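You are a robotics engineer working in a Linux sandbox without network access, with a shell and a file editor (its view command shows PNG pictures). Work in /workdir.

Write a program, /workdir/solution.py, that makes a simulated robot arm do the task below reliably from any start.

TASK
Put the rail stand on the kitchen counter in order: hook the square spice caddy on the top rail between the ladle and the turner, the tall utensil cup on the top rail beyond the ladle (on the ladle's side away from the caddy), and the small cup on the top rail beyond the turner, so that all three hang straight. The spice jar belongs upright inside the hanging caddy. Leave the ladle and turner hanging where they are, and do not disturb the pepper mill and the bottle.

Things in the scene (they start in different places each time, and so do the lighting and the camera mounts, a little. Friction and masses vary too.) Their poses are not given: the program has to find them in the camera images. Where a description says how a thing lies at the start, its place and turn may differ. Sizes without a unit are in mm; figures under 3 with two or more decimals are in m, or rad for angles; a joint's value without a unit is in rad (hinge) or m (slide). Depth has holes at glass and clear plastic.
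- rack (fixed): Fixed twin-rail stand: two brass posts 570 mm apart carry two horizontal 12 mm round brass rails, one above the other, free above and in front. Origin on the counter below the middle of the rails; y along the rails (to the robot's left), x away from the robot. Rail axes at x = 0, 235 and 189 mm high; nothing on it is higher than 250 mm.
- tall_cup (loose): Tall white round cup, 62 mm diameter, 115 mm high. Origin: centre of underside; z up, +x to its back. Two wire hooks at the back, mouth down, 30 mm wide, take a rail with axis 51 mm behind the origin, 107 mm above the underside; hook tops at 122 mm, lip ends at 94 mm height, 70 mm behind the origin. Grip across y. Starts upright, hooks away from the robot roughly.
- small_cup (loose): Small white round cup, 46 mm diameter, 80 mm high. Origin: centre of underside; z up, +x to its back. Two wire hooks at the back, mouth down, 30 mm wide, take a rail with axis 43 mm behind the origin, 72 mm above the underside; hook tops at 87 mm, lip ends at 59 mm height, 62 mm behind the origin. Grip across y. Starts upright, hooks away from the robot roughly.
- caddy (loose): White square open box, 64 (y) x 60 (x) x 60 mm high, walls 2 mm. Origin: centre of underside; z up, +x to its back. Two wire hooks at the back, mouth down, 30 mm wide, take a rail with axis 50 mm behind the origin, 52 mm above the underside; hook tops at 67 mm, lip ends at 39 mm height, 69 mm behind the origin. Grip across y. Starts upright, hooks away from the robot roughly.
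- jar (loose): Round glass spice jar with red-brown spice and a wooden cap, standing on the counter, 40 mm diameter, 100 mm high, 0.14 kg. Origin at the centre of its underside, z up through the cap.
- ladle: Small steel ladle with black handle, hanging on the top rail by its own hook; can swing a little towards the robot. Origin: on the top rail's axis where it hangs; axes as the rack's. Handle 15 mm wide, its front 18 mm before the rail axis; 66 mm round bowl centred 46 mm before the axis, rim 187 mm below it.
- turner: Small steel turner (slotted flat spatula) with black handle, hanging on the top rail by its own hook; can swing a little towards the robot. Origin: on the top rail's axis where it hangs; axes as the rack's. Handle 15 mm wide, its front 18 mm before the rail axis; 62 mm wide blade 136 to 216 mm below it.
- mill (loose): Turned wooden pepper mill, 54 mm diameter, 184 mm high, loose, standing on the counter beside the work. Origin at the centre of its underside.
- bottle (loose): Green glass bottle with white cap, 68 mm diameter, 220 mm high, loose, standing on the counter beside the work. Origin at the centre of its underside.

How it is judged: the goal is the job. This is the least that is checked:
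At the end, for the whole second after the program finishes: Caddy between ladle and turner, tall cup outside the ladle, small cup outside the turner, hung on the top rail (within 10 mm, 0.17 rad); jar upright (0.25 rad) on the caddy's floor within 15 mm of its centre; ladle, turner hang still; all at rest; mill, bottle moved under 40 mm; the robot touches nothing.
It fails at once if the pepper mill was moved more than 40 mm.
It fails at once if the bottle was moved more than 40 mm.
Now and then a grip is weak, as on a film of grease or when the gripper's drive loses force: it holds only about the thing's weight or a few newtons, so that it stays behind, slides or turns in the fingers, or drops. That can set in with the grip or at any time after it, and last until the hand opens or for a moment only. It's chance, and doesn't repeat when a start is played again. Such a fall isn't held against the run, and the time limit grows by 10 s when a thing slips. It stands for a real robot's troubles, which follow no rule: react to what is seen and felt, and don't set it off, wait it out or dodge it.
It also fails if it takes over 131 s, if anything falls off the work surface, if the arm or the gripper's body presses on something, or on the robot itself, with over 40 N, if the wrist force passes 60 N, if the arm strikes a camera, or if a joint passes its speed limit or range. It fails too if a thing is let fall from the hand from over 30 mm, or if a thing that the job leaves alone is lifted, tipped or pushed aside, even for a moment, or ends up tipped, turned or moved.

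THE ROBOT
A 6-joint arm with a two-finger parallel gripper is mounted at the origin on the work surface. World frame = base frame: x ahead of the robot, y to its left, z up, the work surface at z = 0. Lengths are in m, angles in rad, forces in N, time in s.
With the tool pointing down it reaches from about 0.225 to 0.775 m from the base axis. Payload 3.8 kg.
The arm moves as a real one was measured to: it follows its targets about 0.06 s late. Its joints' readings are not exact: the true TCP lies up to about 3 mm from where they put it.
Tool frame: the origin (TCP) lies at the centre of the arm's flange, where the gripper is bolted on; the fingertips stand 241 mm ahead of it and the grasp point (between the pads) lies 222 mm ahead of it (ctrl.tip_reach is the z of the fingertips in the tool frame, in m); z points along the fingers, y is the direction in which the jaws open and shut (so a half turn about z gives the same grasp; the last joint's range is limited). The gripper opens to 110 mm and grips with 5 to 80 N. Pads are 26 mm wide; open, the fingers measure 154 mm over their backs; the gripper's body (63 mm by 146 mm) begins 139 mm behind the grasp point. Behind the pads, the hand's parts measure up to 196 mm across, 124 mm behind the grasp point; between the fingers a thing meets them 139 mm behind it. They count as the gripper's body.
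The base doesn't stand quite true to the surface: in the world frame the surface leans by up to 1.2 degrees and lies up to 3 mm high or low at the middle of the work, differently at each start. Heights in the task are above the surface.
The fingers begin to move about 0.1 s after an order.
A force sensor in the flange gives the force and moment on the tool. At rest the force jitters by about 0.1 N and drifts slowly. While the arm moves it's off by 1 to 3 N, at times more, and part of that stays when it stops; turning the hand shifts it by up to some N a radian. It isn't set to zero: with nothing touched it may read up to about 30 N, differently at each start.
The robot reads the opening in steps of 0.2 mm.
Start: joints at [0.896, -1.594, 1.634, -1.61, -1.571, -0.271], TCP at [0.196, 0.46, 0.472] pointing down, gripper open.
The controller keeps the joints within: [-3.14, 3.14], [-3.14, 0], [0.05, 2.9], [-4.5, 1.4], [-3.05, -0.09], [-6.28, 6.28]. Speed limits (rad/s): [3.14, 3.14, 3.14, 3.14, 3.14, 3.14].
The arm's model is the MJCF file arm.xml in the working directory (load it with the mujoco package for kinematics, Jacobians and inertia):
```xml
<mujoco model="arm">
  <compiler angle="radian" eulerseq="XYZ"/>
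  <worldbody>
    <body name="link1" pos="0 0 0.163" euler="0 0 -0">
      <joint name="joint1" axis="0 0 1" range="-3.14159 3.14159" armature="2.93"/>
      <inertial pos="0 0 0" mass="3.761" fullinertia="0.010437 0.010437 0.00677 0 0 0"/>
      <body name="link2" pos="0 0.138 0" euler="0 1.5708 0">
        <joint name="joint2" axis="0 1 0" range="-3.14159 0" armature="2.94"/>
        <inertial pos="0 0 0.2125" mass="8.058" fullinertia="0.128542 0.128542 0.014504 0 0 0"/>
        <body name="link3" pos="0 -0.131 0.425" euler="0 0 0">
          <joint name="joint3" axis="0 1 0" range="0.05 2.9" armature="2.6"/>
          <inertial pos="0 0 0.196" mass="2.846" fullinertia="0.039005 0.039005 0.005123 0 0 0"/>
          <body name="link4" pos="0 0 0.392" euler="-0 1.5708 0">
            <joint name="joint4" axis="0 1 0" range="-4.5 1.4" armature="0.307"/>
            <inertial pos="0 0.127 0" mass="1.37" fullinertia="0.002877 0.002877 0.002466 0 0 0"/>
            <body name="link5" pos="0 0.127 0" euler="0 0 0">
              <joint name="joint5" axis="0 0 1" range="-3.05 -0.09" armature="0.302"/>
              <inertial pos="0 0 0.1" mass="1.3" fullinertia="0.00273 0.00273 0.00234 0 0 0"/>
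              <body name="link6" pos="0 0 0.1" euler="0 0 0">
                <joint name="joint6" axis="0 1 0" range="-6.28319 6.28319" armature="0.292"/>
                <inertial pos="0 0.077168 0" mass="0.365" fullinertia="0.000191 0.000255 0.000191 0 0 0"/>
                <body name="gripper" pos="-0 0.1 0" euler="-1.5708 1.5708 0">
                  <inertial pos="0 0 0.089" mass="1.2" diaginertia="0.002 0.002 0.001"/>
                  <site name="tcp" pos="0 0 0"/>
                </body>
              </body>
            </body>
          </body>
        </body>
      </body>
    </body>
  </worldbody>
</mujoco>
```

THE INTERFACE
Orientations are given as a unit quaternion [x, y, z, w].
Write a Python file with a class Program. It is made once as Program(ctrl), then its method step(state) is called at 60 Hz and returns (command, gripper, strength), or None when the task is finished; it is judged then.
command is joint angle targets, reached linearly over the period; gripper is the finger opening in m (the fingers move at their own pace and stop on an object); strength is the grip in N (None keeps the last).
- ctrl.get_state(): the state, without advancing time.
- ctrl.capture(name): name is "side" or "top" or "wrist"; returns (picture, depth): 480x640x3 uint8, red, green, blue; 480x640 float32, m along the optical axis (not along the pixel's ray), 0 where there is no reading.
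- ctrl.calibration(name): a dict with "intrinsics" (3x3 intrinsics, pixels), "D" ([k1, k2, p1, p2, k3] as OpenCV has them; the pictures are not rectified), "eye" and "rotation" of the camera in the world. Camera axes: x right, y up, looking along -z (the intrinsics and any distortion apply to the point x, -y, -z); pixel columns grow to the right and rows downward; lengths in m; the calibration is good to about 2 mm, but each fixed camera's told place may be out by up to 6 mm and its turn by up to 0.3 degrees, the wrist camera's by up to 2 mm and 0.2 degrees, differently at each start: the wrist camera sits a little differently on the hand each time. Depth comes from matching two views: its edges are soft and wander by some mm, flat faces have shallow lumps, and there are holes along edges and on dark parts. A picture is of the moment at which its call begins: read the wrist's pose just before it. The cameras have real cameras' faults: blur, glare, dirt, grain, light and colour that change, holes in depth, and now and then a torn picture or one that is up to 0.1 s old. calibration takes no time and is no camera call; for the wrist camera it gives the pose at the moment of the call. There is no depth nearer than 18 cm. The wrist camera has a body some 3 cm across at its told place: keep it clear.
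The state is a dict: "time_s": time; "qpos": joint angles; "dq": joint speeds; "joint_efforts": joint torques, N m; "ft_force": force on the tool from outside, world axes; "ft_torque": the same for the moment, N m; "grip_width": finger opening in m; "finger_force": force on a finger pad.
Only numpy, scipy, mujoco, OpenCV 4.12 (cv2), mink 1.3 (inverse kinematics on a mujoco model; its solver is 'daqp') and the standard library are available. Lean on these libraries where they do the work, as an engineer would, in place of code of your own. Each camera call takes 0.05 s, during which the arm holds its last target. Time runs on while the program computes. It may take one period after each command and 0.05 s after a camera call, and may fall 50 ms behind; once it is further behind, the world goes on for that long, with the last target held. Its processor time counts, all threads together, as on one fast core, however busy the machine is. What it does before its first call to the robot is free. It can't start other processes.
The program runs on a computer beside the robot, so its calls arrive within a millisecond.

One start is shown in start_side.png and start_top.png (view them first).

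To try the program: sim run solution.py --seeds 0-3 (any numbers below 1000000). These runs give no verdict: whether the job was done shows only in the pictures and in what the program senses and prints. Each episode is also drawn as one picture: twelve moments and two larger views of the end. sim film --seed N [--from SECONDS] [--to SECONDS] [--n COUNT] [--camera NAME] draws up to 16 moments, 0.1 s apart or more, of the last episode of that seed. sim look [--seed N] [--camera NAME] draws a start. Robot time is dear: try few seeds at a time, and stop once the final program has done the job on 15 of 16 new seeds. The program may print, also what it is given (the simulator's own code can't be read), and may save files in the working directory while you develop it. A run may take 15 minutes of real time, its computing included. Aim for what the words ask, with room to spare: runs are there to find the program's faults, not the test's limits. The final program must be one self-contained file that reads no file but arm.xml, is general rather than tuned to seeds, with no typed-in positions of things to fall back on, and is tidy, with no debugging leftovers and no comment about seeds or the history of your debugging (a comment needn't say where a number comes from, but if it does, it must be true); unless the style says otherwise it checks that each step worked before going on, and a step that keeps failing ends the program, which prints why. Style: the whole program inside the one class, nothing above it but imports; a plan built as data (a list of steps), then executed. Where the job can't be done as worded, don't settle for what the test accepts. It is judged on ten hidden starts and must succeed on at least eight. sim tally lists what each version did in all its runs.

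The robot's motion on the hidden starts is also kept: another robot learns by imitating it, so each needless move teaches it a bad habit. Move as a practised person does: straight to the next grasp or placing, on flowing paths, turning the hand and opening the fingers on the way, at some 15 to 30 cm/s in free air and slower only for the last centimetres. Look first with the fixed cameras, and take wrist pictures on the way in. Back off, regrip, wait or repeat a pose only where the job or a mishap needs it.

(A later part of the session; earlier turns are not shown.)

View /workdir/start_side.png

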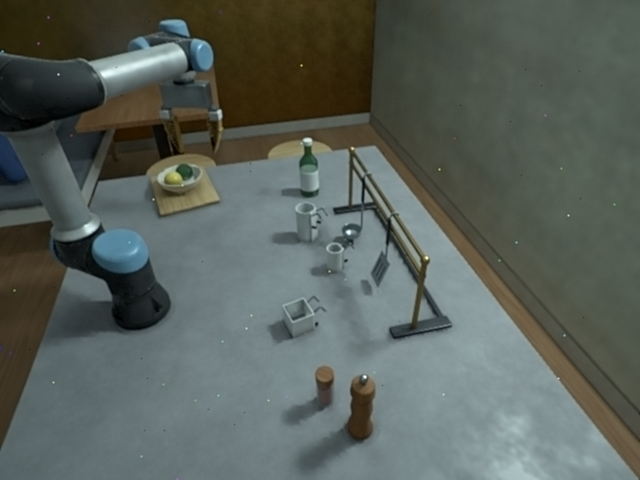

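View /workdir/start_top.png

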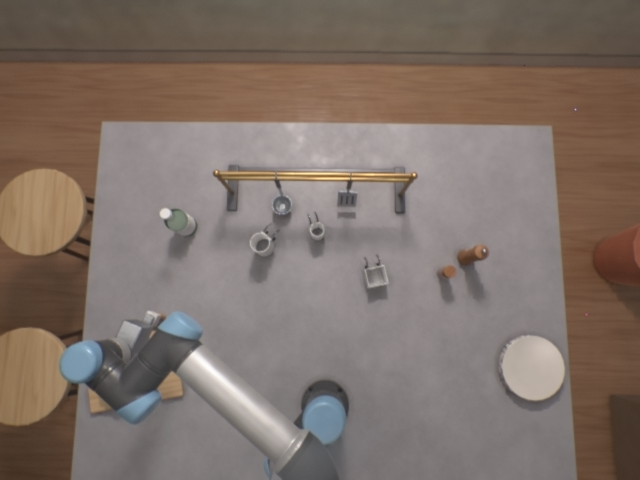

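```bash
cd /workdir; cat > solution.py <<'E'
import itertools
from collections import Counter, deque
from types import SimpleNamespace

import cv2
import mink
import mujoco
import numpy as np
from scipy import ndimage
from scipy.interpolate import BSpline
from scipy.spatial import cKDTree
from scipy.spatial.transform import Rotation


class Program:
    """Hangs the caddy and the two cups on the top rail and stands the jar in the caddy.

    Things are found by fitting their shapes to depth pictures. Poses are 4x4 matrices in the
    counter frame (the base frame, levelled on the counter). The hand's pose is the tool frame
    moved to the grasp point. Steps are generators that yield once per control period.
    """

    class Mishap(Exception):
        """A step did not work; the message says why."""

    DT = 1 / 60
    GRASP_REACH = 0.222
    TIP = 0.019                     # fingertips beyond the grasp point
    MAX_OPENING = 0.110
    STRENGTH = 30.0
    FREE_SPEED, NEAR_SPEED, TOUCH_SPEED = 0.28, 0.11, 0.025
    JOINT_SPEED = 1.8
    TURN_RADIUS = 0.17              # path length that one radian of turning counts for
    TOUCH_FORCE, BUMP_FORCE = 3.5, 20.0
    MAX_MISHAPS = 5                 # per thing
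    CELL = 0.002                    # of the shapes' nearest-surface grids
    HAND_DOWN = np.diag([-1.0, 1.0, -1.0])      # fingers down, wrist camera towards +x

    RAIL_Z, LOWER_RAIL_Z, RAIL_RADIUS, POST_Y = 0.235, 0.189, 0.006, 0.285
    # Half depth, half width, height, and half the distance between the two hooks.
    CONTAINERS = {"tall_cup": (0.031, 0.031, 0.115, 0.0155),
                  "small_cup": (0.023, 0.023, 0.080, 0.0115),
                  "caddy": (0.030, 0.032, 0.060, 0.020)}
    JAR_RADIUS, JAR_HEIGHT, CAP_HEIGHT, WALL = 0.020, 0.100, 0.020, 0.002
    MOVABLE = ("tall_cup", "jar", "small_cup", "caddy")

    def __init__(self, ctrl):
        self.ctrl = ctrl
        self.arm = mujoco.MjModel.from_xml_path("arm.xml")
        self.config = mink.Configuration(self.arm)
        self.tcp_task = mink.FrameTask("tcp", "site", position_cost=1.0, orientation_cost=0.3)
        self.limits = [mink.ConfigurationLimit(self.arm)]
        self.shapes = self.build_shapes()
        self.grasps = {name: self.build_grasps(name) for name in self.MOVABLE}
        self.rng = np.random.default_rng(0)
        self.rays = {}

        self.state = ctrl.get_state()
        self.q = np.array(self.state["qpos"])               # joint reference before smoothing
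        self.smoothing = np.convolve(np.ones(9) / 9, np.ones(5) / 5)
        self.recent_q = deque([self.q] * len(self.smoothing), maxlen=len(self.smoothing))
        self.forces = deque([np.array(self.state["ft_force"])], maxlen=10)
        self.opening = self.MAX_OPENING
        self.speed = 0.0
        self.counter = np.eye(4)                            # counter frame in the base frame
        self.reference = self.home = None                   # hand poses: commanded, and at the start
        self.poses = {}
        self.seen_close = set()                             # things the wrist camera has placed
        self.along_rail = {}
        self.held = None
        self.routine = self.run()

    def step(self, state):
        self.state = state
        self.forces.append(np.array(state["ft_force"]))
        try:
            next(self.routine)
        except StopIteration:
            return None
        self.recent_q.append(self.q)
        return self.smoothing @ np.array(self.recent_q), self.opening, self.STRENGTH

    # ---------------------------------------------------------------- the plan

    def run(self):
        for attempt in range(3):
            try:
                self.survey()
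                break
            except self.Mishap as why:
                print(f"Survey failed: {why}")
                yield
        else:
            print("Stopped: the scene could not be made out.")
            return
        yield from self.execute(self.make_plan())

    def make_plan(self):
        """The steps, in the order with the least travel and the freest grasps."""
        def blocked(name, other):
            grasp = self.grasps[name][0]
            hand = self.poses[name] @ grasp.pose
            return max(0.0, 0.015 - self.clearance(hand, grasp.width + 0.03, self.hull_points([other])))

        hindrance = {pair: blocked(*pair) for pair in itertools.permutations(self.MOVABLE, 2)}

        def cost(order):
            stops = [self.reference] + [T for name in order for T in (self.poses[name], self.goal(name))]
            travel = np.linalg.norm(np.diff([T[:3, 3] for T in stops], axis=0), axis=1).sum()
            return travel + 50 * sum(hindrance[pair] for pair in itertools.combinations(order, 2))

        orders = [o for o in itertools.permutations(self.MOVABLE) if o.index("caddy") < o.index("jar")]
        steps = [(action, name) for name in min(orders, key=cost) for action in ("pick", "place")]
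        return steps + [("withdraw", None)] + [("confirm", name) for name in (*self.CONTAINERS, "jar")]

    def execute(self, plan):
        """Runs the steps; a thing that is not in its place after its steps gets further ones."""
        queue, mishaps = deque(plan), Counter()
        while queue:
            action, name = queue.popleft()
            try:
                yield from getattr(self, action)(name)
                unfinished = action in ("place", "set_down", "find") and not self.in_place(name)
                extra = [("pick", name), ("place", name)] if unfinished else []
            except self.Mishap as why:
                print(f"{self.state['time_s']:.1f} s, {action} {name}: {why}")
                mishaps[name] += 1
                if mishaps[name] > self.MAX_MISHAPS:
                    print(f"Stopped: {action} {name} keeps failing.")
                    return
                if action == "pick":
                    queue.popleft()
                elif action == "confirm":
                    queue.extendleft([(action, name), ("withdraw", None)])
                extra = [("set_down" if self.held else "find", name)] if name else []
            queue.extendleft(reversed(extra))
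        print(f"Done at {self.state['time_s']:.1f} s: the containers hang and the jar is in the caddy.")

    def goal(self, name):
        if name == "jar":
            caddy = self.poses["caddy"] if self.in_place("caddy") else self.goal("caddy")
            return caddy @ self.pose([0, 0, self.WALL])
        return self.poses["rack"] @ self.pose([0, self.along_rail[name], self.RAIL_Z] - self.shapes[name].seat)

    def in_place(self, name):
        offset = np.linalg.inv(self.goal(name)) @ self.poses[name]
        if name == "jar":
            return np.hypot(*offset[:2, 3]) < 0.014 and abs(offset[2, 3]) < 0.008 and self.tilt(offset) < 0.2
        seat = self.shapes[name].seat
        miss = self.apply(offset, seat) - seat
        turn = Rotation.from_matrix(offset[:3, :3]).magnitude()
        return np.hypot(miss[0], miss[2]) < 0.008 and abs(miss[1]) < 0.04 and turn < 0.15

    # ---------------------------------------------------------------- the steps

    def pick(self, name):
        """Goes to the thing, takes a wrist picture on the way in, and grips it."""
        for attempt in range(3):
            grasp, opening, spot = self.choose_grasp(name)
            hand = self.poses[name] @ grasp.pose
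            back = -hand[:3, 2]
            lead = grasp.depth + self.TIP + 0.026
            path = self.plan_path(self.shifted(hand, lead * back), back, opening, skip=())
            yield from self.move(path, end_speed=self.NEAR_SPEED, opening=opening)
            self.look_at(name)
            seen = self.poses[name] @ grasp.pose
            shift, turn = self.difference(seen, hand)
            free = self.clearance(seen, opening, self.obstacles([name]))
            if shift < 0.025 and turn < 0.45 and free > 0.002:
                break
        else:
            raise self.Mishap("it is never where it was last seen")
        yield from self.move([self.shifted(seen, (lead - 0.018) * back)], self.NEAR_SPEED, self.NEAR_SPEED)
        yield from self.move([seen], self.NEAR_SPEED, limit=10.0)
        yield from self.wait(0.1)
        self.opening = 0.0
        yield from self.wait(1.0, lambda: self.state["finger_force"] > 0.5 * self.STRENGTH)
        yield from self.wait(0.04)
        width = self.state["grip_width"]
        if abs(width - grasp.width) > 0.012 or self.state["finger_force"] < 0.5 * self.STRENGTH:
            yield from self.open_fingers(opening)
            raise self.Mishap(f"no firm grip (fingers {width * 1000:.0f} mm apart)")
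        self.held = SimpleNamespace(name=name, pose=np.linalg.inv(grasp.pose), width=width,
                                    opening=opening, spot=spot)

    def place(self, name):
        """Carries the thing to its place, or to a free spot if this grasp can't get it there."""
        if self.held.spot is not None:
            yield from self.lower(lambda: self.held.spot, self.counter_descent())
        elif name == "jar":
            yield from self.lower(lambda: self.goal(name), [(0, 0.092), (0, 0.072), (0, 0.010), (0, -0.008)])
        else:
            # The stand-offs pass in front of the top rail, then the hooks' lips pass behind it.
            descent = [(-0.010, 0.045), (-0.006, 0.028), (-0.002, 0.010), (-0.001, -0.007)]
            yield from self.lower(lambda: self.goal(name), descent)

    def set_down(self, name):
        """Puts the thing on a free spot of the counter, to be gripped afresh."""
        grasp = np.linalg.inv(self.held.pose)
        obstacles = self.obstacles([name])
        for upright in (True, False):
            self.held.spot = self.choose_spot(name, self.reference, grasp, self.held.opening, obstacles, upright)
            if self.held.spot is not None:
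                break
        else:
            raise self.Mishap("no free spot to put it down")
        yield from self.place(name)

    def find(self, name):
        """Locates a thing that is not where it should be, however it has come to lie."""
        self.opening = max(self.opening, 0.09) if self.state["grip_width"] < 0.02 else self.opening
        yield from self.wait(0.5)
        if self.search(name, self.shoot("wrist")):
            return
        for camera in ("top", "side", "aside"):
            if camera == "aside":
                yield from self.move(self.plan_path(self.home, np.array([0, 0, 1.0]), self.opening, [name]))
                yield from self.wait(0.25)
            if self.search(name, self.shoot("side" if camera == "side" else "top", 3)):
                return
        raise self.Mishap("it is nowhere to be seen")

    def withdraw(self, _):
        yield from self.move([self.shifted(self.reference, [-0.04, 0, 0.07])])
        yield from self.wait(0.3)
        self.last_shots = [self.shoot(camera) for camera in ("wrist", "side")]

    def confirm(self, name):
        """Checks that no camera sees through the place where the thing should be."""
        if max(self.see_through(name, self.poses[name][None], shot, 0.03)[0] for shot in self.last_shots) > 0.5:
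            raise self.Mishap("it has left its place")
        yield from ()

    @staticmethod
    def counter_descent():
        return [(0, 0.040), (0, 0.025), (0, 0.010), (0, -0.010)]

    def lower(self, target, descent):
        """Brings the held thing over target(), looks, lowers it until it rests, and lets go.

        descent lists (x, z) offsets from the target: where to look, where the look's correction
        is complete, where to begin feeling for the support, and how far to go without feeling it.
        """
        name, up = self.held.name, np.array([0, 0, 1.0])

        def stations():
            hand, ahead = self.aim(target()), self.poses["rack"][:3, 0]
            return [self.shifted(hand, x * ahead + z * up) for x, z in descent]

        for attempt in range(4):
            planned = stations()
            path = self.plan_path(planned[0], up, self.held.width, skip=[name])
            yield from self.move(path, end_speed=0.07)
            self.look_at_held()
            start, corrected, near, end = stations()
            shift, turn = self.difference(start, planned[0])
            if shift > 0.016 or turn > 0.2:
                continue
            yield from self.move([corrected], 0.07, 0.07)
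            touched = yield from self.move([near], self.NEAR_SPEED, self.TOUCH_SPEED, feel=8.0)
            if not touched:
                touched = yield from self.move([end], self.TOUCH_SPEED, self.TOUCH_SPEED, feel=self.TOUCH_FORCE)
            gap = self.hand_pose()[2, 3] - self.aim(target())[2, 3]
            if touched and abs(gap) < 0.007:
                break
            yield from self.wait(0.2)
            self.look_at_held()
            if self.difference(self.aim(target()), self.hand_pose())[0] < 0.009:
                break
        else:
            raise self.Mishap("it does not come to rest in its place")
        spot, opening = self.held.spot, self.held.opening
        self.poses[name] = self.hand_pose() @ self.held.pose
        self.held = None
        yield from self.open_fingers(opening)
        if spot is None:
            yield from self.check_placed(name)

    def aim(self, target):
        """The hand pose that brings the held thing to the target."""
        name, held = self.held.name, self.held.pose
        if name == "jar":
            nearest = (self.reference if self.held.spot is not None else self.pose()) @ held
            spin = np.linalg.inv(target) @ nearest
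            if self.held.spot is None:
                return target @ np.linalg.inv(held)
        return target @ np.linalg.inv(held)

    def check_placed(self, name):
        for attempt in range(3):
            shot = self.shoot("wrist")
            fit = self.fit(name, [self.poses[name], self.goal(name)], shot, free=True)
            if fit.good:
                self.poses[name] = fit.pose
                if self.in_place(name):
                    return
            yield from self.wait(0.3)
        raise self.Mishap("it did not stay in its place when let go")

    # ---------------------------------------------------------------- motion

    def move(self, path, speed=FREE_SPEED, end_speed=0.0, opening=None, limit=BUMP_FORCE, feel=None):
        """Leads the hand through the poses. With feel, stops and returns True at that upward force."""
        points = np.array([self.to_coords(T) for T in [self.reference, *path]])
        points[:, 5] = np.unwrap(points[:, 5])
        arc = self.arc_length(points)
        rest_force = np.mean(self.forces, axis=0)
        s = 0.0
        while s < arc[-1] - 1e-6:
            braking = np.sqrt(max(end_speed, 0.02) ** 2 + 2 * 0.6 * (arc[-1] - s))
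            self.speed = min(speed, braking, self.speed + 1.2 * self.DT)
            for attempt in range(4):
                ahead = min(s + self.speed * self.DT, arc[-1])
                hand = self.from_coords([np.interp(ahead, arc, c) for c in points.T])
                q, error = self.solve(hand, self.q, 3)
                excess = np.abs(q - self.q).max() / (self.JOINT_SPEED * self.DT)
                if excess <= 1:
                    break
                self.speed /= 1.1 * excess
            if error > 0.01:
                self.halt()
                raise self.Mishap("the path leaves the arm's reach")
            s, self.reference, self.q = ahead, hand, self.q + (q - self.q) / max(1.0, excess)
            if opening is not None and s > min(0.09, arc[-1] / 2):
                self.opening = opening
            yield
            force = np.mean(list(self.forces)[-3:], axis=0) - rest_force
            if self.held and self.state["grip_width"] < 0.4 * self.held.width:
                self.held, self.speed = None, 0.0
                raise self.Mishap("it slipped out of the fingers")
            if feel and force[2] > feel:
                self.halt()
                return True
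            if np.linalg.norm(force) > limit:
                yield from self.back_off(force)
                raise self.Mishap(f"bumped into something ({np.linalg.norm(force):.0f} N)")
        self.speed = min(self.speed, end_speed)
        return False

    def halt(self):
        self.q, self.speed = np.array(self.state["qpos"]), 0.0
        self.recent_q.extend([self.q] * len(self.smoothing))
        self.reference = self.hand_pose()

    def back_off(self, force):
        self.halt()
        self.reference = self.shifted(self.reference, 0.012 * force / np.linalg.norm(force))
        self.q = self.solve(self.reference, self.q, 5)[0]
        yield from self.wait(0.3)

    def wait(self, seconds, until=lambda: False):
        self.speed = 0.0
        for _ in range(round(seconds / self.DT)):
            if until():
                return
            yield

    def open_fingers(self, opening):
        self.opening = opening
        yield from self.wait(0.8, lambda: self.state["grip_width"] > opening - 0.003)

    def solve(self, hand, q, iterations):
        """Joint angles near q for a hand pose, and the error that is left."""
        tcp = self.counter @ hand @ self.pose([0, 0, -self.GRASP_REACH])
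        self.tcp_task.set_target(mink.SE3.from_matrix(tcp))
        self.config.update(q)
        for _ in range(iterations):
            change = mink.solve_ik(self.config, [self.tcp_task], 1.0, "daqp", 1e-5, limits=self.limits)
            size = np.abs(change).max()
            self.config.integrate_inplace(change, min(1.0, 0.5 / (size + 1e-12)))
            if size < 0.01:
                break
        return self.config.q.copy(), np.linalg.norm(self.tcp_task.compute_error(self.config) * ([1] * 3 + [0.2] * 3))

    def hand_pose(self):
        self.config.update(np.array(self.state["qpos"]))
        tcp = self.config.get_transform_frame_to_world("tcp", "site").as_matrix()
        return np.linalg.inv(self.counter) @ tcp @ self.pose([0, 0, self.GRASP_REACH])

    def arm_segments(self, q):
        """Base, upper arm, forearm and the three wrist links as (start, end) in the counter frame."""
        self.config.update(q)
        data = self.config.data
        base, upper, fore, wrist1, wrist2, wrist3, flange = data.xpos[1:8]
        elbow = upper + 0.425 * data.xmat[2].reshape(3, 3)[:, 2]
        ends = [(np.zeros(3), base), (upper, elbow), (fore, wrist1), (wrist1, wrist2), (wrist2, wrist3), (wrist3, flange)]
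        return self.apply(np.linalg.inv(self.counter), np.array(ends))

    def reachable(self, hand, q, obstacles):
        """Joint angles for the pose, or None if it is out of reach or the arm would touch something."""
        q, error = self.solve(hand, q, 25)
        if error > 0.001 or not 0.3 < q[2] < 2.65 or not -2.85 < q[4] < -0.3:
            return None
        segments = self.arm_segments(q)
        links = np.linspace(segments[:, 0], segments[:, 1], 6, axis=1)
        column, fore, wrist = links[:2].reshape(-1, 3), links[2], links[3:].reshape(-1, 3)
        outer = np.vstack([fore, wrist])
        local = self.apply(np.linalg.inv(hand), np.vstack([column, fore]))
        free = (outer[:, 2].min() > 0.08
                and self.hand_distance(local, self.MAX_OPENING).min() > 0.075
                and cKDTree(column).query(wrist)[0].min() > 0.14
                and cKDTree(outer).query(obstacles, distance_upper_bound=0.1)[0].min() > 0.07)
        return q if free else None

    # ---------------------------------------------------------------- planning

    def plan_path(self, goal, back, opening, skip):
        """The shortest of some smooth arcs that is clear of everything and ends moving along -back."""
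        start, up = self.reference, np.array([0, 0, 1.0])
        first, last = self.to_coords(start), self.to_coords(goal)
        obstacles = self.obstacles(skip)
        out = up if self.held else -start[:3, 2]
        close = np.linalg.norm(first[:3] - last[:3]) < 0.08
        inward = -(first + last)[:3] * [1, 1, 0] / np.hypot(*(first + last)[:2])

        def offset(point, by):
            return np.r_[point[:3] + by, point[3:]]

        def arc(rise, drop, pull, lean):
            leave = out + lean * inward
            controls = [first, offset(first, 0.4 * min(rise, 0.07) * leave), offset(first, min(rise, 0.07) * leave + max(rise - 0.07, 0) * up)]
            arrive = [offset(last, min(drop, 0.055) * back + max(drop - 0.055, 0) * up), offset(last, 0.1 * min(drop, 0.055) * back), last]
            if pull:
                middle = (controls[-1] + arrive[0]) / 2
                middle[2] = max(controls[-1][2], arrive[0][2]) - 0.02
                controls.append(offset(middle, pull * inward))
            controls = np.array(controls + arrive)
            knots = np.r_[0, 0, np.linspace(0, 1, len(controls) - 1), 1, 1]
            return BSpline(knots, controls, 2)(np.linspace(0, 1, 80))

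        rises = ((0.015,) if close else ()) + (0.06, 0.12, 0.2, 0.28)
        leans = (0.0,) if self.held else (0.0, 0.8)
        arcs = [arc(*c) for c in itertools.product(rises, (0.05, 0.11, 0.18), (0.0, 0.04, 0.13), leans)]
        arcs.sort(key=lambda points: np.linalg.norm(np.diff(points[:, :3], axis=0), axis=1).sum())
        now = self.state["grip_width"]
        at_start = min(self.clearance(start, now, obstacles), 0.02) - 0.003
        at_goal = min(self.clearance(goal, opening, obstacles), 0.02) - 0.003

        def margin(points, floor):
            """How much more room the arc has than it should, giving up below floor."""
            along = self.arc_length(points)
            stops = np.linspace(0, along[-1], int(along[-1] / 0.022) + 3)[1:-1]
            worst = np.inf
            for s in sorted(stops, key=lambda s: -(s * 37.3 % 1)):
                hand = self.from_coords([np.interp(s, along, c) for c in points.T])
                wanted = min(0.025, at_start + 0.15 * max(s - 0.06, 0), at_goal + 0.15 * max(along[-1] - s - 0.04, 0))
                worst = min(worst, self.clearance(hand, now if s < 0.09 else opening, obstacles) - wanted)
                if worst <= floor:
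                    break
            return worst

        def within_reach(points):
            q, slanted = self.q, max(self.tilt(T @ self.pose(turn=self.HAND_DOWN)) for T in (start, goal)) > 0.4
            for point in points[9::10] if slanted else points[[np.argmax(points[:, 2]), -1]]:
                q = self.reachable(self.from_coords(point), q, obstacles)
                if q is None:
                    return False
            return True

        for floor in (0.0, -0.008, -0.016):
            for points in arcs:
                if margin(points, floor) > floor and within_reach(points):
                    return [self.from_coords(point) for point in points[1:]]
        raise self.Mishap("no clear path")

    def choose_grasp(self, name):
        """A grasp, the opening to come in with, and a spot to stand the thing on first (or None)."""
        if name == "jar" and not self.in_place("caddy"):
            raise self.Mishap("the caddy is not hanging")
        thing, obstacles = self.poses[name], self.obstacles([name])

        def fitting(grasp, margin, *places):
            """The widest opening that leaves the margin free at all the thing's places."""
            for slack in (0.030, 0.022, 0.014):
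                opening = min(grasp.width + slack, self.MAX_OPENING)
                hands = [self.shifted(T @ grasp.pose, -d * (T @ grasp.pose)[:3, 2]) for T in places for d in (0, 0.04)]
                if all(self.clearance(hand, opening, obstacles, counter_bonus=margin - 0.004) > margin for hand in hands):
                    return opening if all(self.reachable(h, self.q, obstacles) is not None for h in hands[::2]) else None
            return None

        if self.tilt(thing) < 0.5:
            for margin in (0.012, 0.007, 0.004):
                for grasp in self.grasps[name]:
                    opening = grasp.direct and fitting(grasp, margin, thing, self.goal(name))
                    if opening:
                        return grasp, opening, None

        def awkwardness(grasp):
            hand = thing @ grasp.pose
            turn = abs(self.to_coords(hand)[5] - self.to_coords(self.reference)[5])
            slant = np.arccos(np.clip(-hand[2, 2], -1, 1))
            return grasp.penalty + 0.6 * slant + abs(hand[2, 1]) + 0.1 * turn + 2 * max(grasp.slant - 0.9, 0)

        from_above = [g for g in self.grasps[name]
                      if (thing @ g.pose)[2, 2] < -0.55 and abs((thing @ g.pose)[2, 1]) < 0.3]
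        from_above.sort(key=awkwardness)
        for upright in (True, False):
            tries = 0
            for grasp in from_above:
                opening = (grasp.slant < 1.25 or not upright) and fitting(grasp, 0.005, thing)
                if opening:
                    spot = self.choose_spot(name, thing @ grasp.pose, grasp.pose, opening, obstacles, upright)
                    if spot is not None:
                        return grasp, opening, spot
                    tries += 1
                    if tries == 8:
                        break
        raise self.Mishap("no grasp is clear of the things around it")

    def choose_spot(self, name, hand, grasp, opening, obstacles, upright):
        """A pose on the open counter that the grasp can bring the thing to: upright, or else lying."""
        thing, shape = hand @ np.linalg.inv(grasp), self.shapes[name]
        top = np.array([0, 0, 1.0]) if upright else thing[2, :3].copy()
        if not upright and top[2] < -0.5:
            top = -grasp[:3, 2] * [1, 1, 0] + [1e-6, 0, 0]
        level = self.turn_onto(thing[:3, :3] @ top, [0, 0, 1]) @ thing[:3, :3]
        if (level @ grasp[:3, 2])[2] > -0.3:
            return None
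        spots = np.array([[r * np.cos(a), r * np.sin(a)] for r in np.arange(0.36, 0.58, 0.04) for a in np.arange(-0.9, 0.91, 0.1)])
        room = cKDTree(obstacles[:, :2]).query(spots)[0]
        spots = spots[np.argsort(np.linalg.norm(spots - hand[:2, 3], axis=1) + 5 * np.maximum(0.13 - room, 0))[:14]]
        options = []
        for spot, yaw in itertools.product(spots, np.arange(-np.pi, np.pi, np.pi / 6)):
            T = self.pose(turn=Rotation.from_euler("z", yaw).as_matrix() @ level)
            T[:3, 3] = np.r_[spot - (T[:3, :3] @ shape.centre)[:2], -(shape.hull @ T[2, :3]).min()]
            # Best with the hooks away from the robot, or if lying with its top towards the robot.
            askew = 0.5 * (1 - T[0, 0]) * (name != "jar") if upright else 1 + T[0, 2]
            turn = abs(self.to_coords(T @ grasp)[5] - self.to_coords(hand)[5])
            options.append((np.linalg.norm(spot - hand[:2, 3]) + 0.1 * turn + 0.2 * askew, T))
        for _, T in sorted(options, key=lambda option: option[0]):
            if (self.clearance(T @ grasp, opening, obstacles, counter_bonus=0.022) > 0.025
                    and self.surface_distance(name, T, obstacles).min() > 0.025
                    and all(self.reachable(self.shifted(T @ grasp, [0, 0, z]), self.q, obstacles) is not None for z in (0, 0.1))):
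                return T
        return None

    def obstacles(self, skip):
        return self.hull_points([name for name in self.poses if name not in skip])

    def hull_points(self, names):
        return np.vstack([self.apply(self.poses[name], self.shapes[name].hull) for name in names])

    def clearance(self, hand, opening, obstacles, counter_bonus=0.0):
        """The least distance from the hand, and what it holds, to the points and the counter."""
        local = (obstacles - hand[:3, 3]) @ hand[:3, :3]
        local = local[local[:, 0] ** 2 + local[:, 1] ** 2 < 0.15 ** 2]
        side = abs(hand[2, 0]) * np.array([0.013, 0.032]) + abs(hand[2, 1]) * np.array([opening / 2 + 0.012, 0.098])
        least = (hand[2, 3] + hand[2, 2] * np.array([self.TIP, -0.124]) - side).min() + counter_bonus
        if len(local):
            least = min(least, self.hand_distance(local, opening).min())
        if self.held:
            name = self.held.name
            least = min(least, self.apply(hand @ self.held.pose, self.shapes[name].hull)[:, 2].min() + counter_bonus)
            if len(local):
                least = min(least, self.surface_distance(name, self.held.pose, local).min())
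        return least

    def hand_distance(self, points, opening):
        """Signed distance from points in the hand frame to the fingers, body, wrist and camera."""
        def box(*excess):
            return np.sqrt(sum(np.maximum(e, 0) ** 2 for e in excess)) + np.minimum(np.maximum.reduce(excess), 0)

        x, y, behind = np.abs(points[:, 0]), np.abs(points[:, 1]), -points[:, 2]
        half = np.interp(behind, [-self.TIP, 0.02, 0.06, 0.1], [0.008, 0.011, 0.018, 0.0215])
        fingers = box(x - 0.014, np.abs(y - opening / 2 - half) - half, np.abs(behind - 0.06) - 0.079)
        body = box(x - 0.032, y - 0.073, np.abs(behind - 0.18) - 0.041)
        wrist = box(np.hypot(x, y) - 0.045, np.abs(behind - 0.27) - 0.06)
        camera = np.sqrt((points[:, 0] + 0.07) ** 2 + (points[:, 1] - 0.013) ** 2 + (behind - 0.2) ** 2) - 0.025
        return np.minimum.reduce([fingers, body, wrist, camera])

    def build_grasps(self, name):
        """All sound grasps of a thing in its own frame, the plainest first."""
        shape, grasps = self.shapes[name], []
        top = shape.height - (0.015 if name == "jar" else 0.022)
        heights = {top, shape.height / 2, 0.6 * shape.height}
        if name in self.CONTAINERS:
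            heights |= {max(shape.seat[2] - (self.RAIL_Z - self.LOWER_RAIL_Z), 0.026)}
        points, wire = shape.solid, shape.solid_is_hook
        spins = np.radians(np.arange(-180, 180, 90 if name == "caddy" else 15))
        for spin, lean, height, short in itertools.product(spins, np.radians(np.arange(-180, 180, 10)), sorted(heights), (0, 0.008)):
            turn = Rotation.from_euler("ZY", [spin, lean]).as_matrix() @ self.HAND_DOWN
            T = self.pose(np.array([0, 0, height]) - short * turn[:, 2], turn)
            local = (points - T[:3, 3]) @ turn
            between = (np.abs(local[:, 0]) < 0.013) & (local[:, 2] < self.TIP) & ~wire
            low, high = local[between, 1].min(), local[between, 1].max()
            swept = local[(np.abs(local[:, 0]) < 0.017) & (local[:, 2] < self.TIP + 0.004) & wire, 1]
            if high - low > 0.09 or np.any(swept < low + 0.002) or np.any(swept > high - 0.002):
                continue
            # Pads that meet a round thing anywhere but on its wall or square on its back would roll it.
            askew = name != "jar" and name != "caddy" and high - low > 2 * shape.radius + 0.002
            if askew and abs(turn[0, 1]) < 0.95:
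                continue
            T[:3, 3] += turn[:, 1] * (low + high) / 2
            direct = (height == top and not short and -0.8 < lean < (0.2 if name != "jar" else 0.01)
                      and abs(spin) < (1.6 if name == "jar" else 0.55) and (name != "jar" or lean > -0.2))
            grasps.append(SimpleNamespace(pose=T, width=high - low, depth=-local[:, 2].min(), slant=abs(lean),
                                          direct=direct, plainness=abs(lean) + 0.5 * abs(spin) + (not direct),
                                          penalty=20 * short + 8 * abs(height - shape.height / 2) + 0.2 * askew))
        return sorted(grasps, key=lambda grasp: grasp.plainness)

    # ---------------------------------------------------------------- perception

    def shoot(self, camera, frames=1):
        """A depth picture (the mean of some frames) as points above the counter, without the hand's."""
        self.state = self.ctrl.get_state()
        hand, calibration = self.hand_pose(), self.ctrl.calibration(camera)
        depths = np.array([self.ctrl.capture(camera)[1] for _ in range(frames)])
        depth = depths.sum(0) / np.maximum((depths > 0).sum(0), 1).astype(np.float32)
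        lens, stride = (calibration["intrinsics"], calibration["D"]), 2 if camera == "wrist" else 1
        if camera not in self.rays:
            pixels = np.mgrid[0:480:stride, 0:640:stride][::-1].reshape(2, -1).T.astype(np.float32)
            flat = cv2.undistortPoints(pixels[:, None], *lens)[:, 0]
            self.rays[camera] = np.c_[flat[:, 0], -flat[:, 1], -np.ones(len(flat))]
        eye = np.linalg.inv(self.counter) @ self.pose(calibration["eye"], Rotation.from_quat(calibration["rotation"]).as_matrix())
        ranges = depth[::stride, ::stride].ravel()
        points = self.apply(eye, self.rays[camera] * ranges[:, None])
        reach = np.hypot(points[:, 0], points[:, 1])
        usable = (ranges > 0) & (np.abs(points[:, 2]) < 0.45) & (reach > 0.15) & (reach < 0.95) & (points[:, 0] > 0.05)
        # Each picture is levelled on the counter it shows. That also takes out most of the
        # error of a late wrist picture, since those are taken while the hand comes down.
        level = self.fit_counter(points[usable & (np.abs(points[:, 2]) < 0.025)])
        fix = np.linalg.inv(level)
        if camera == "wrist":
            fix = self.pose([0, 0, self.apply(fix, hand[:3, 3])[2] - hand[2, 3]])
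            hand = fix @ hand
        points = self.apply(fix, points[usable & (points @ fix[2, :3] + fix[2, 3] > (0.007 if camera == "wrist" else 0.014))])
        points = points[self.hand_distance(self.apply(np.linalg.inv(hand), points), self.state["grip_width"]) > 0.001]
        return SimpleNamespace(camera=camera, points=points, eye=fix @ eye, lens=lens, hand=hand, level=level, lift=fix[2, 3],
                               nearest=cv2.erode(depth, np.ones((3, 3), np.uint8)),
                               noise=0.002 if camera == "wrist" else 0.005)

    def fit_counter(self, points):
        """The frame of the plane through most of the points."""
        if len(points) < 500:
            raise self.Mishap("the picture does not show the counter")
        points = self.thin(points, 3000)
        design, keep = np.c_[points[:, :2], np.ones(len(points))], np.abs(points[:, 2] - np.median(points[:, 2])) < 0.012
        for tolerance in (0.008, 0.005, 0.004, 0.004):
            plane = np.linalg.lstsq(design[keep], points[keep, 2], rcond=None)[0]
            keep = np.abs(design @ plane - points[:, 2]) < tolerance
        return self.pose([0, 0, plane[2]], self.turn_onto([0, 0, 1], [-plane[0], -plane[1], 1]))

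    def survey(self):
        """Finds the counter and everything on it, from where the arm starts."""
        self.counter, self.poses = np.eye(4), {}
        top, side, wrist = self.shoot("top", 3), self.shoot("side"), self.shoot("wrist")
        normal = top.level[:3, 2] + side.level[:3, 2] + wrist.level[:3, 2]
        self.counter = self.pose(turn=self.turn_onto([0, 0, 1], normal))
        self.counter[2, 3] = self.hand_pose()[2, 3] - wrist.hand[2, 3]
        self.reference = self.home = self.hand_pose()
        top.points = self.off_arm(top.points)
        self.find_rack(top)
        for name, band in (("bottle", (0.197, 0.24)), ("mill", (0.145, 0.195)), ("tall_cup", (0.08, 0.125)),
                           ("jar", (0.085, 0.112)), ("small_cup", (0.048, 0.09)), ("caddy", (0.028, 0.07))):
            points = self.unexplained(top.points, name, 0.012)
            tops = points[(points[:, 2] > band[0]) & (points[:, 2] < band[1])]
            centres = self.cluster_centres(tops[:, :2], self.shapes[name].radius + 0.015)
            yaws = np.radians(np.arange(-75, 76, 25)) if name in self.CONTAINERS else [0.0]
            fits = [self.fit(name, [self.pose([*c, 0], Rotation.from_euler("z", yaw).as_matrix()) for yaw in yaws], top, points)
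                    for c in centres]
            best = max(fits, key=lambda fit: fit.score, default=None)
            if best is None or best.score < 10:
                raise self.Mishap(f"the {name} is not to be seen")
            self.poses[name] = best.pose
        self.face_jar()
        self.shapes["clutter"] = SimpleNamespace(hull=self.thin(self.unexplained(top.points, None, 0.02), 300))

    def find_rack(self, shot):
        high = shot.points[np.abs(shot.points[:, 2] - self.RAIL_Z) < 0.014, :2]
        if len(high) < 100:
            raise self.Mishap("the rail is not to be seen")
        ends = high[self.rng.integers(len(high), size=(60, 2))]
        ways = ends[:, 1] - ends[:, 0] + 1e-9
        across = ways[:, ::-1] * [1, -1] / np.linalg.norm(ways, axis=1)[:, None]
        on_line = np.abs(high @ across.T - np.sum(ends[:, 0] * across, axis=1)) < 0.012
        rail = high[on_line[:, on_line.sum(0).argmax()]]
        slope, intercept = np.polyfit(rail[:, 1], rail[:, 0], 1)
        low, far = np.percentile(rail[:, 1], [0.5, 99.5])
        if abs((far - low) * np.hypot(1, slope) - 2 * self.POST_Y) > 0.05:
            raise self.Mishap("only part of the rail is to be seen")
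        middle = (low + far) / 2
        rack = self.pose([intercept + slope * middle, middle, 0], Rotation.from_euler("z", -np.arctan(slope)).as_matrix())
        self.poses["rack"] = rack
        points = self.apply(np.linalg.inv(rack), shot.points)
        points = points[(np.abs(points[:, 0] + 0.04) < 0.05) & (np.abs(points[:, 1]) < 0.26) & (points[:, 2] < 0.17)]
        places = np.arange(-0.22, 0.221, 0.004)
        support = {name: np.array([np.exp(-(self.surface_distance(name, self.pose([0, y, 0]), points) / 0.005) ** 2).sum()
                                   for y in places]) for name in ("ladle", "turner")}
        pairs = (support["ladle"][:, None] + support["turner"]) * (np.abs(places[:, None] - places) > 0.1)
        i, j = np.unravel_index(pairs.argmax(), pairs.shape)
        if min(support["ladle"][i], support["turner"][j]) < 30:
            raise self.Mishap("the ladle or the turner is not to be seen")
        ladle, turner = places[i], places[j]
        self.poses.update(ladle=rack @ self.pose([0, ladle, 0]), turner=rack @ self.pose([0, turner, 0]))
        post = np.sign(ladle - turner) * self.POST_Y
        self.along_rail = {"caddy": (ladle + turner) / 2, "tall_cup": (ladle + post) / 2, "small_cup": (turner - post) / 2}

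    def face_jar(self):
        """The jar is round: a standing one is taken to face as the rack does."""
        if self.tilt(self.poses["jar"]) < 0.3:
            self.poses["jar"][:3, :3] = self.turn_onto([0, 0, 1], self.poses["jar"][:3, 2]) @ self.poses["rack"][:3, :3]

    def wrist_shot(self):
        """A wrist picture, whose view of the counter also trims the counter's height hereabouts."""
        shot = self.shoot("wrist")
        self.counter[2, 3] -= np.clip(shot.lift, -0.002, 0.002)
        return shot

    def look_at(self, name):
        """Refines the pose of a thing under the hand."""
        shot, before = self.wrist_shot(), self.poses[name]
        standing = self.tilt(before) < 0.02 and abs(before[2, 3]) < 0.003
        turns = (0, -0.3, 0.3, -np.pi / 2, np.pi / 2) if standing and name != "jar" else (0,)
        fit = self.fit(name, [before @ self.pose(turn=Rotation.from_euler("z", a).as_matrix()) for a in turns], shot,
                       free=not standing and name != "jar")
        if not fit.good:
            if not self.search(name, shot):
                raise self.Mishap("it is not under the hand")
            return
        self.poses[name] = fit.pose
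        if standing and name not in self.seen_close:
            # The top camera's error is much the same for all things, above all for neighbours.
            for other in set(self.poses) - self.seen_close - {name}:
                self.poses[other] = self.shifted(self.poses[other], fit.pose[:3, 3] - before[:3, 3])
        self.seen_close.add(name)
        self.face_jar()

    def look_at_held(self):
        """Measures how the thing sits in the fingers, and the rail or the caddy below it."""
        shot, name = self.wrist_shot(), self.held.name
        fit = self.fit(name, [shot.hand @ self.held.pose], shot, free=True)
        if not fit.good:
            slips = [self.pose([0, 0, slide]) @ self.pose(turn=Rotation.from_euler("y", turn).as_matrix())
                     for slide in (0, 0.012, 0.025, 0.04) for turn in np.radians([0, -15, 15, -35, 35, -60, 60])]
            fit = self.fit(name, [shot.hand @ slip @ self.held.pose for slip in slips], shot, free=True)
        if fit.good:
            seen = np.linalg.inv(shot.hand) @ fit.pose
            if name == "jar":
                seen[:3, :3] = self.turn_onto(self.held.pose[:3, 2], seen[:3, 2]) @ self.held.pose[:3, :3]
            shift, turn = self.difference(seen, self.held.pose)
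            if name != "jar" or shift > 0.005 or turn > 0.08:
                self.held.pose = seen
        elif self.held.spot is None:
            raise self.Mishap("it can't be made out in the fingers")
        self.poses[name] = shot.hand @ self.held.pose
        if self.held.spot is not None:
            return
        if name == "jar":
            fit = self.fit("caddy", [self.poses["caddy"]], shot, free=True)
            if fit.good:
                self.poses["caddy"] = fit.pose
        else:
            self.refine_rail(shot, name)

    def refine_rail(self, shot, name):
        points = shot.points[self.surface_distance(name, self.poses[name], shot.points) > 0.004]
        points = self.apply(np.linalg.inv(self.poses["rack"]), points)
        points = points[(np.abs(points[:, 2] - self.RAIL_Z - 0.004) < 0.005) & (np.abs(points[:, 0]) < 0.025)
                        & (np.abs(points[:, 1]) < self.POST_Y - 0.015)]
        if len(points) < 100:
            raise self.Mishap("the rail is not under the hand")
        keep = np.abs(points[:, 0] - np.median(points[:, 0])) < 0.012
        for _ in range(3):
            slope, intercept = np.polyfit(points[keep, 1], points[keep, 0], 1)
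            keep = np.abs(points[:, 0] - slope * points[:, 1] - intercept) < self.RAIL_RADIUS + 0.001
        rack = self.poses["rack"] @ self.pose([intercept, 0, 0], Rotation.from_euler("z", -np.arctan(slope)).as_matrix())
        change = rack @ np.linalg.inv(self.poses["rack"])
        for other in ["rack", "ladle", "turner"] + [n for n in self.CONTAINERS if n != name and self.in_place(n)]:
            self.poses[other] = change @ self.poses[other]
            self.seen_close.add(other)

    def search(self, name, shot):
        """Looks for a thing in its place and in any resting pose among what nothing else explains."""
        shape = self.shapes[name]
        points = self.off_arm(self.unexplained(shot.points, name, 3 * shot.noise))
        fits = [self.fit(name, [self.goal(name), self.poses[name]], shot, points, free=True)]
        low = points[points[:, 2] < shape.height + 0.02]
        centres = self.cluster_centres(low[:, :2], 0.06)
        for centre in sorted(centres, key=lambda c: np.linalg.norm(c - shot.hand[:2, 3]))[:4]:
            guesses = []
            for rest, yaw in itertools.product(shape.rests, np.arange(0, 2 * np.pi, np.pi / 6)):
                T = self.pose(turn=Rotation.from_euler("z", yaw).as_matrix()) @ rest
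                guesses.append(self.shifted(T, np.r_[centre - self.apply(T, shape.seen_centre)[:2], 0]))
            fit = self.fit(name, guesses, shot, points)
            loose = self.fit(name, [fit.pose], shot, points, free=True)
            fits.append(loose if loose.good and loose.score > 1.15 * fit.score else fit)
        best = max(fits, key=lambda fit: (fit.good, fit.score))
        if best.good:
            self.poses[name] = best.pose
            self.seen_close.add(name)
            self.face_jar()
        return best.good

    def fit(self, name, guesses, shot, points=None, free=False):
        """The best pose that ICP makes of the guesses; unless free, they only slide and turn on the counter."""
        shape, poses = self.shapes[name], np.array(guesses)
        points = shot.points if points is None else points
        centres = poses[:, :3, :3] @ shape.centre + poses[:, :3, 3]
        spread = np.linalg.norm(centres - centres.mean(0), axis=1).max()
        points = points[np.linalg.norm(points - centres.mean(0), axis=1) < shape.extent + spread + 0.02]
        if name in self.MOVABLE and shot.camera == "wrist":
            points = self.unexplained(self.thin(points, 2500), name, 0.004)
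        if len(points) < 20:
            return SimpleNamespace(pose=poses[0], score=0.0, good=False)
        axes = [0, 1, 2, 3, 4, 5] if free else [0, 1, 5]
        rounds = ((150, (0.02, 0.012, 0.008, 0.006, 0.005), 6), (700, (0.005, 0.004, 0.003, 0.002, 0.002), 1))
        for count, scales, survivors in rounds:
            sample = self.thin(points, count * (2 if len(poses) < 10 else 1) if survivors > 1 else count)
            for scale in np.maximum(scales, shot.noise):
                local = (sample - poses[:, None, :3, 3]) @ poses[:, :3, :3]
                residual, normal = self.nearest_surface(shape, local)
                normal = normal @ poses[:, :3, :3].transpose(0, 2, 1)
                centres = poses[:, :3, :3] @ shape.centre + poses[:, :3, 3]
                jacobian = np.concatenate([normal, np.cross(sample - centres[:, None], normal) / 0.04], axis=2)[..., axes]
                weighted = (jacobian / (1 + (residual[..., None] / scale) ** 2) ** 2).transpose(0, 2, 1)
                change = np.zeros((len(poses), 6))
                change[:, axes] = np.linalg.solve(weighted @ jacobian + 0.3 * np.eye(len(axes)), weighted @ residual[..., None])[..., 0]
                turn = Rotation.from_rotvec(change[:, 3:] / 0.04).as_matrix()
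                poses[:, :3, :3] = turn @ poses[:, :3, :3]
                poses[:, :3, 3] = centres + change[:, :3] - poses[:, :3, :3] @ shape.centre
            distance = np.abs(self.nearest_surface(shape, (sample - poses[:, None, :3, 3]) @ poses[:, :3, :3])[0])
            support = np.exp(-0.5 * (distance / shot.noise) ** 2).sum(1)
            around = (distance < 0.025).sum(1)
            through = self.see_through(name, poses, shot, 4 * shot.noise)
            score = (support - 0.5 * (around - support)) * len(points) / len(sample) * np.exp(-4 * through)
            ranking = np.argsort(-score)[:survivors]
            poses = poses[ranking]
        best = ranking[0]
        good = score[best] > 20 and support[best] > 0.62 * around[best] and through[best] < 0.15
        return SimpleNamespace(pose=poses[0], score=score[best], good=bool(good), share=support[best] / max(around[best], 1), through=through[best])

    def see_through(self, name, poses, shot, tolerance):
        """For each pose, the share of the thing's surface behind which the camera sees something."""
        relative = np.linalg.inv(shot.eye) @ poses
        points = (self.shapes[name].probes @ relative[:, :3, :3].transpose(0, 2, 1) + relative[:, None, :3, 3]) * [1, -1, -1]
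        (matrix, (k1, k2, _, _, k3)), depth = shot.lens, np.maximum(points[..., 2], 1e-3)
        flat = points[..., :2] / depth[..., None]
        r2 = np.minimum((flat ** 2).sum(-1, keepdims=True), 2.0)
        pixels = np.rint(flat * (1 + r2 * (k1 + r2 * (k2 + r2 * k3))) * np.diag(matrix)[:2] + matrix[:2, 2]).astype(int)
        inside = np.all((pixels >= 0) & (pixels < [640, 480]), axis=-1)
        seen = shot.nearest[pixels[..., 1].clip(0, 479), pixels[..., 0].clip(0, 639)]
        return (inside & (seen > depth + tolerance)).mean(1)

    def unexplained(self, points, sought, tolerance):
        """The points that lie on none of the known things, the sought one apart."""
        for name, T in self.poses.items():
            if name != sought and len(points):
                points = points[self.surface_distance(name, T, points) > tolerance]
        return points

    def off_arm(self, points):
        segments = self.arm_segments(np.array(self.state["qpos"]))
        links = np.linspace(segments[:, 0], segments[:, 1], 12).reshape(-1, 3)
        points = points[points[:, 2] < 0.27]
        return points[cKDTree(links).query(points, distance_upper_bound=0.1)[0] > 0.09]

    @staticmethod
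    def cluster_centres(points, radius):
        """The middles of the densest patches of 2D points, at most eight."""
        centres = []
        while len(points) >= 12 and len(centres) < 8:
            tree, seeds = cKDTree(points), points[::len(points) // 100 + 1]
            centre = seeds[tree.query_ball_point(seeds, radius, return_length=True).argmax()]
            for _ in range(3):
                patch = tree.query_ball_point(centre, radius)
                centre = points[patch].mean(0)
            if len(patch) < 12:
                break
            centres.append(centre)
            points = np.delete(points, patch, axis=0)
        return centres

    def thin(self, points, count):
        return points if len(points) <= count else points[self.rng.choice(len(points), count, replace=False)]

    # ---------------------------------------------------------------- shapes

    def build_shapes(self):
        """Surface models, from the given sizes and from depth pictures of the things."""
        def steps(length, pitch=0.0012):
            count = max(int(length / pitch), 1)
            return (np.arange(count) + 0.5) / count

        def lathe(profile, at=(0, 0, 0), axis=(0, 0, 1)):
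            """Points and normals of a (radius, height) outline turned about an axis."""
            rings = []
            for a, b in zip(np.array(profile[:-1]), np.array(profile[1:])):
                along = (b - a) / np.linalg.norm(b - a)
                for r, z in a + steps(np.linalg.norm(b - a))[:, None] * (b - a):
                    angle = 2 * np.pi * steps(2 * np.pi * r)
                    c, s, one = np.cos(angle), np.sin(angle), np.ones(len(angle))
                    rings.append(np.c_[r * c, r * s, z * one, along[1] * c, along[1] * s, -along[0] * one])
            rings, turn = np.vstack(rings), self.turn_onto([0, 0, 1], axis)
            return np.c_[rings[:, :3] @ turn.T + at, rings[:, 3:] @ turn.T]

        def rod(a, b, radius):
            length = np.linalg.norm(np.subtract(b, a))
            return lathe([(0, 0), (radius, 0), (radius, length), (0, length)], a, np.subtract(b, a))

        def plate(corner, u, v):
            grid = np.stack(np.meshgrid(steps(np.linalg.norm(u)), steps(np.linalg.norm(v))), -1).reshape(-1, 2)
            normal = np.cross(u, v) / np.linalg.norm(np.cross(u, v))
            return np.c_[corner + grid @ np.array([u, v]), np.tile(normal, (len(grid), 1))]

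        shapes = {}
        for name, (back, side, height, hook_y) in self.CONTAINERS.items():
            x, y, rail_x, rail_z = back - 0.001, side - 0.001, back + 0.020, height - 0.008
            if name == "caddy":
                body = [plate([-x, -y, self.WALL], [2 * x, 0, 0], [0, 2 * y, 0])]
                body += [plate([s * x, -y, 0], [0, 2 * y, 0], [0, 0, height]) for s in (-1, 1)]
                body += [plate([-x, s * y, 0], [2 * x, 0, 0], [0, 0, height]) for s in (-1, 1)]
            else:
                body = [lathe([(0, self.WALL), (x, self.WALL)]), lathe([(x, 0), (x, height)]),
                        plate([back, -hook_y - 0.004, 0], [0, 2 * hook_y + 0.008, 0], [0, 0, height - 0.002])]
            hooks, rest_z = [], rail_z - (self.RAIL_Z - self.LOWER_RAIL_Z)
            for y in (-hook_y, hook_y):
                apex = (rail_x + 0.002, y, rail_z + 0.0125)
                hooks += [rod((back, y, rail_z - 0.003), apex, 0.002), rod(apex, (rail_x + 0.017, y, rail_z - 0.011), 0.002)]
                body.append(rod((back, y, rest_z), (back + 0.014, y, rest_z), 0.004))
            shapes[name] = self.make_shape(body, hooks, radius=side, height=height, seat=np.array([rail_x, 0, rail_z]))
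        r, h = self.JAR_RADIUS, self.JAR_HEIGHT
        shapes["jar"] = self.make_shape([lathe([(r, h - self.CAP_HEIGHT), (r, h), (0, h)])], radius=r, height=h,
                                        glass=[lathe([(0, 0), (r, 0), (r, h - self.CAP_HEIGHT)])])
        shapes["bottle"] = self.make_shape([lathe([(0.034, 0), (0.034, 0.14), (0.015, 0.18), (0.015, 0.22), (0, 0.22)])], radius=0.034)
        shapes["mill"] = self.make_shape([lathe([(0.027, 0), (0.021, 0.06), (0.023, 0.155), (0.008, 0.17), (0.008, 0.184), (0, 0.184)])], radius=0.027)
        handle = [rod((-0.013, 0, 0.145), (-0.013, 0, 0.24), 0.006), rod((-0.013, 0, 0.24), (0.008, 0, 0.242), 0.003)]
        bowl = [(0.033 * np.sin(a), 0.048 - 0.03 * np.cos(a)) for a in np.linspace(0, np.pi / 2, 7)]
        shapes["ladle"] = self.make_shape(handle + [rod((-0.013, 0, 0.048), (-0.013, 0, 0.145), 0.003), lathe(bowl, (-0.046, 0, 0))])
        shapes["turner"] = self.make_shape(handle + [rod((-0.013, 0, 0.099), (-0.013, 0, 0.145), 0.003),
                                                     plate([-0.013, -0.031, 0.099], [0, 0.062, 0], [-0.029, 0, -0.08])])
        rack = [rod((0, -self.POST_Y, z), (0, self.POST_Y, z), self.RAIL_RADIUS) for z in (self.RAIL_Z, self.LOWER_RAIL_Z)]
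        for y in (-self.POST_Y, self.POST_Y):
            rack += [rod((0, y, 0), (0, y, 0.249), 0.008), plate([-0.06, y - 0.017, 0.012], [0.17, 0, 0], [0, 0.034, 0])]
        shapes["rack"] = self.make_shape(rack + [rod((0.08, -self.POST_Y, 0.005), (0.08, self.POST_Y, 0.005), 0.005)], cell=0.004)
        for name in self.MOVABLE:
            shapes[name].rests = self.resting_poses(name, shapes[name])
        return shapes

    def make_shape(self, body, hooks=(), glass=(), cell=CELL, **facts):
        """A shape with a grid that gives the nearest piece of the surface that depth can see."""
        def spaced(points, pitch):
            return np.unique(np.floor(points / pitch).astype(int), axis=0, return_index=True)[1]

        surface = np.vstack([*body, *hooks])
        whole = np.vstack([surface, *glass])[:, :3]
        is_hook = np.zeros(len(whole), bool)
        is_hook[sum(map(len, body)):len(surface)] = True
        origin = whole.min(0) - 0.03
        size = np.ceil((whole.max(0) + 0.03 - origin) / cell).astype(int) + 1
        owner = np.full(size, -1)
        owner[tuple(np.rint((surface[:, :3] - origin) / cell).astype(int).T)] = np.arange(len(surface))
        nearest = surface[owner[tuple(ndimage.distance_transform_edt(owner < 0, return_distances=False, return_indices=True))].ravel()]
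        away = np.indices(size).reshape(3, -1).T * cell + origin - nearest[:, :3]
        length, square = np.linalg.norm(away, axis=1), np.sum(away * nearest[:, 3:], axis=1)
        past_edge = length ** 2 - square ** 2 > (1.5 * cell) ** 2
        normal = np.where(past_edge[:, None], away / (length[:, None] + 1e-9), nearest[:, 3:])
        centre, solid = (whole.min(0) + whole.max(0)) / 2, spaced(whole, 0.003)
        return SimpleNamespace(origin=origin, size=size, cell=cell, centre=centre, seen_centre=surface[:, :3].mean(0),
                               planes=np.c_[normal, np.sum(normal * nearest[:, :3], axis=1)].astype(np.float32),
                               extent=np.linalg.norm(whole - centre, axis=1).max(),
                               hull=whole[spaced(whole, 0.008)], probes=whole[spaced(whole, 0.011)],
                               solid=whole[solid], solid_is_hook=is_hook[solid], **facts)

    def resting_poses(self, name, shape):
        """Ways the thing may lie on the counter: on its underside, its top, or one of its sides."""
        sides = {"jar": [0], "caddy": [0, 90, 180, 270]}.get(name, [0, 75, 105, 140, 180, 220, 255, 285])
        ups = [(0, 0, 1), (0.15 * (name != "jar"), 1e-6, -1)] + [(np.cos(a), np.sin(a), 0) for a in np.radians(sides)]
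        if name != "jar":
            ups.append((-1, 0, 0.6))
        turns = [self.turn_onto(up, [0, 0, 1]) for up in ups]
        return [self.pose([0, 0, -(shape.solid @ turn[2]).min() if turn[2, 2] < 1 else 0], turn) for turn in turns]

    @staticmethod
    def nearest_surface(shape, points):
        """Signed distances from points in a shape's frame to its surface, and the normals there."""
        cells = np.rint((points - shape.origin) / shape.cell).astype(int)
        inside = cells.clip(0, shape.size - 1)
        planes = shape.planes[inside @ [shape.size[1] * shape.size[2], shape.size[2], 1]]
        distance = np.einsum("...i,...i", points, planes[..., :3]) - planes[..., 3]
        return np.where((cells == inside).all(-1), distance, np.maximum(np.abs(distance), 0.03)), planes[..., :3]

    def surface_distance(self, name, T, points):
        shape = self.shapes[name]
        return np.abs(self.nearest_surface(shape, (points - T[:3, 3]) @ T[:3, :3])[0])

    # ---------------------------------------------------------------- geometry

    @staticmethod
    def pose(place=(0, 0, 0), turn=np.eye(3)):
        T = np.eye(4)
        T[:3, :3], T[:3, 3] = turn, place
        return T

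    @staticmethod
    def apply(T, points):
        return points @ T[:3, :3].T + T[:3, 3]

    def shifted(self, T, by):
        return self.pose(T[:3, 3] + by, T[:3, :3])

    @staticmethod
    def tilt(T):
        return np.arccos(np.clip(T[2, 2], -1, 1))

    @staticmethod
    def difference(A, B):
        return np.linalg.norm(A[:3, 3] - B[:3, 3]), Rotation.from_matrix(A[:3, :3] @ B[:3, :3].T).magnitude()

    @staticmethod
    def turn_onto(a, b):
        """The least rotation that turns direction a into direction b."""
        axis = np.cross(a, b)
        sine = np.linalg.norm(axis)
        return cv2.Rodrigues(axis * np.arctan2(sine, np.dot(a, b)) / (sine + 1e-12))[0]

    def to_coords(self, hand):
        """A hand pose as place, lean (two components) and heading, in which paths are laid out."""
        turn = hand[:3, :3] @ self.HAND_DOWN
        lean = self.turn_onto([0, 0, 1], turn[:, 2])
        heading = lean.T @ turn
        return np.r_[hand[:3, 3], cv2.Rodrigues(lean)[0][:2, 0], np.arctan2(heading[1, 0], heading[0, 0])]

    def from_coords(self, c):
        lean, heading = cv2.Rodrigues(np.array([c[3], c[4], 0.0]))[0], cv2.Rodrigues(np.array([0.0, 0.0, c[5]]))[0]
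        return self.pose(c[:3], lean @ heading @ self.HAND_DOWN)

    def arc_length(self, points):
        change = np.diff(points, axis=0)
        pieces = np.maximum(np.linalg.norm(change[:, :3], axis=1), self.TURN_RADIUS * np.linalg.norm(change[:, 3:], axis=1))
        return np.r_[0, np.cumsum(pieces + 1e-9)]
E
cat > off.py <<'E'
import pickle,glob,time,numpy as np,sys,cv2
from solution import Program
np.set_printoptions(precision=4,suppress=True,linewidth=150)
class C:
    def __init__(s,d): s.d=d;s.i=0
    def get_state(s): return s.d['state']
    def calibration(s,n): return s.d[n+'_cal']
    def capture(s,n): s.i+=1;return s.d[n][s.i%len(s.d[n])]
if __name__=='__main__':
  P=None;ims=[]
  for f in sorted(glob.glob('d/s_*.pkl')):
    d=pickle.load(open(f,'rb'));t=time.time()
    if P is None: P=Program(C(d));print('init',time.time()-t,{k:(len(v),sum(g.direct for g in v)) for k,v in P.grasps.items()})
    P.ctrl=C(d);P.state=d['state'];t=time.process_time();P.survey();t1=time.process_time();plan=P.make_plan();print(f,t1-t,time.process_time()-t1,[n for a,n in plan if a=='pick'],P.counter[2])
    sh=P.shoot('top');im=cv2.resize(d['top'][0][0][:,:,::-1],None,fx=2,fy=2)
    for n,T in P.poses.items():
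        q=P.apply(np.linalg.inv(sh.eye)@T,P.shapes[n].hull[::1 if n in P.CONTAINERS else 3])*[1,-1,-1]
        uv=cv2.projectPoints(q,np.zeros(3),np.zeros(3),*sh.lens)[0][:,0]*2+.5
        for u,v in uv.astype(int): im[v,u]={'tall_cup':(0,0,255),'small_cup':(255,0,0),'ladle':(0,0,255),'turner':(255,0,0)}.get(n,(0,255,0))
    ims.append(im[280:660,240:1060])
    for a,n in plan:
        if a=='pick':
            if n=='jar': P.poses['caddy']=P.goal('caddy')
            t=time.process_time();g,o,s=P.choose_grasp(n);t1=time.process_time();h=P.poses[n]@g.pose
            P.plan_path(P.shifted(h,-.07*h[:3,2]),-h[:3,2],o,());print('  ',n,P.poses[n][:2,3],P.to_coords(h)[3:],round(g.plainness,2),round(g.width,3),round(o,3),s is not None,round(t1-t,3),round(time.process_time()-t1,3));P.poses[n]=P.goal(n)
  cv2.imwrite('d/a.png',np.vstack([np.hstack(ims[i:i+2]) for i in range(0,8,2)]))
E
OMP_NUM_THREADS=1 OPENBLAS_NUM_THREADS=1 python off.py
```

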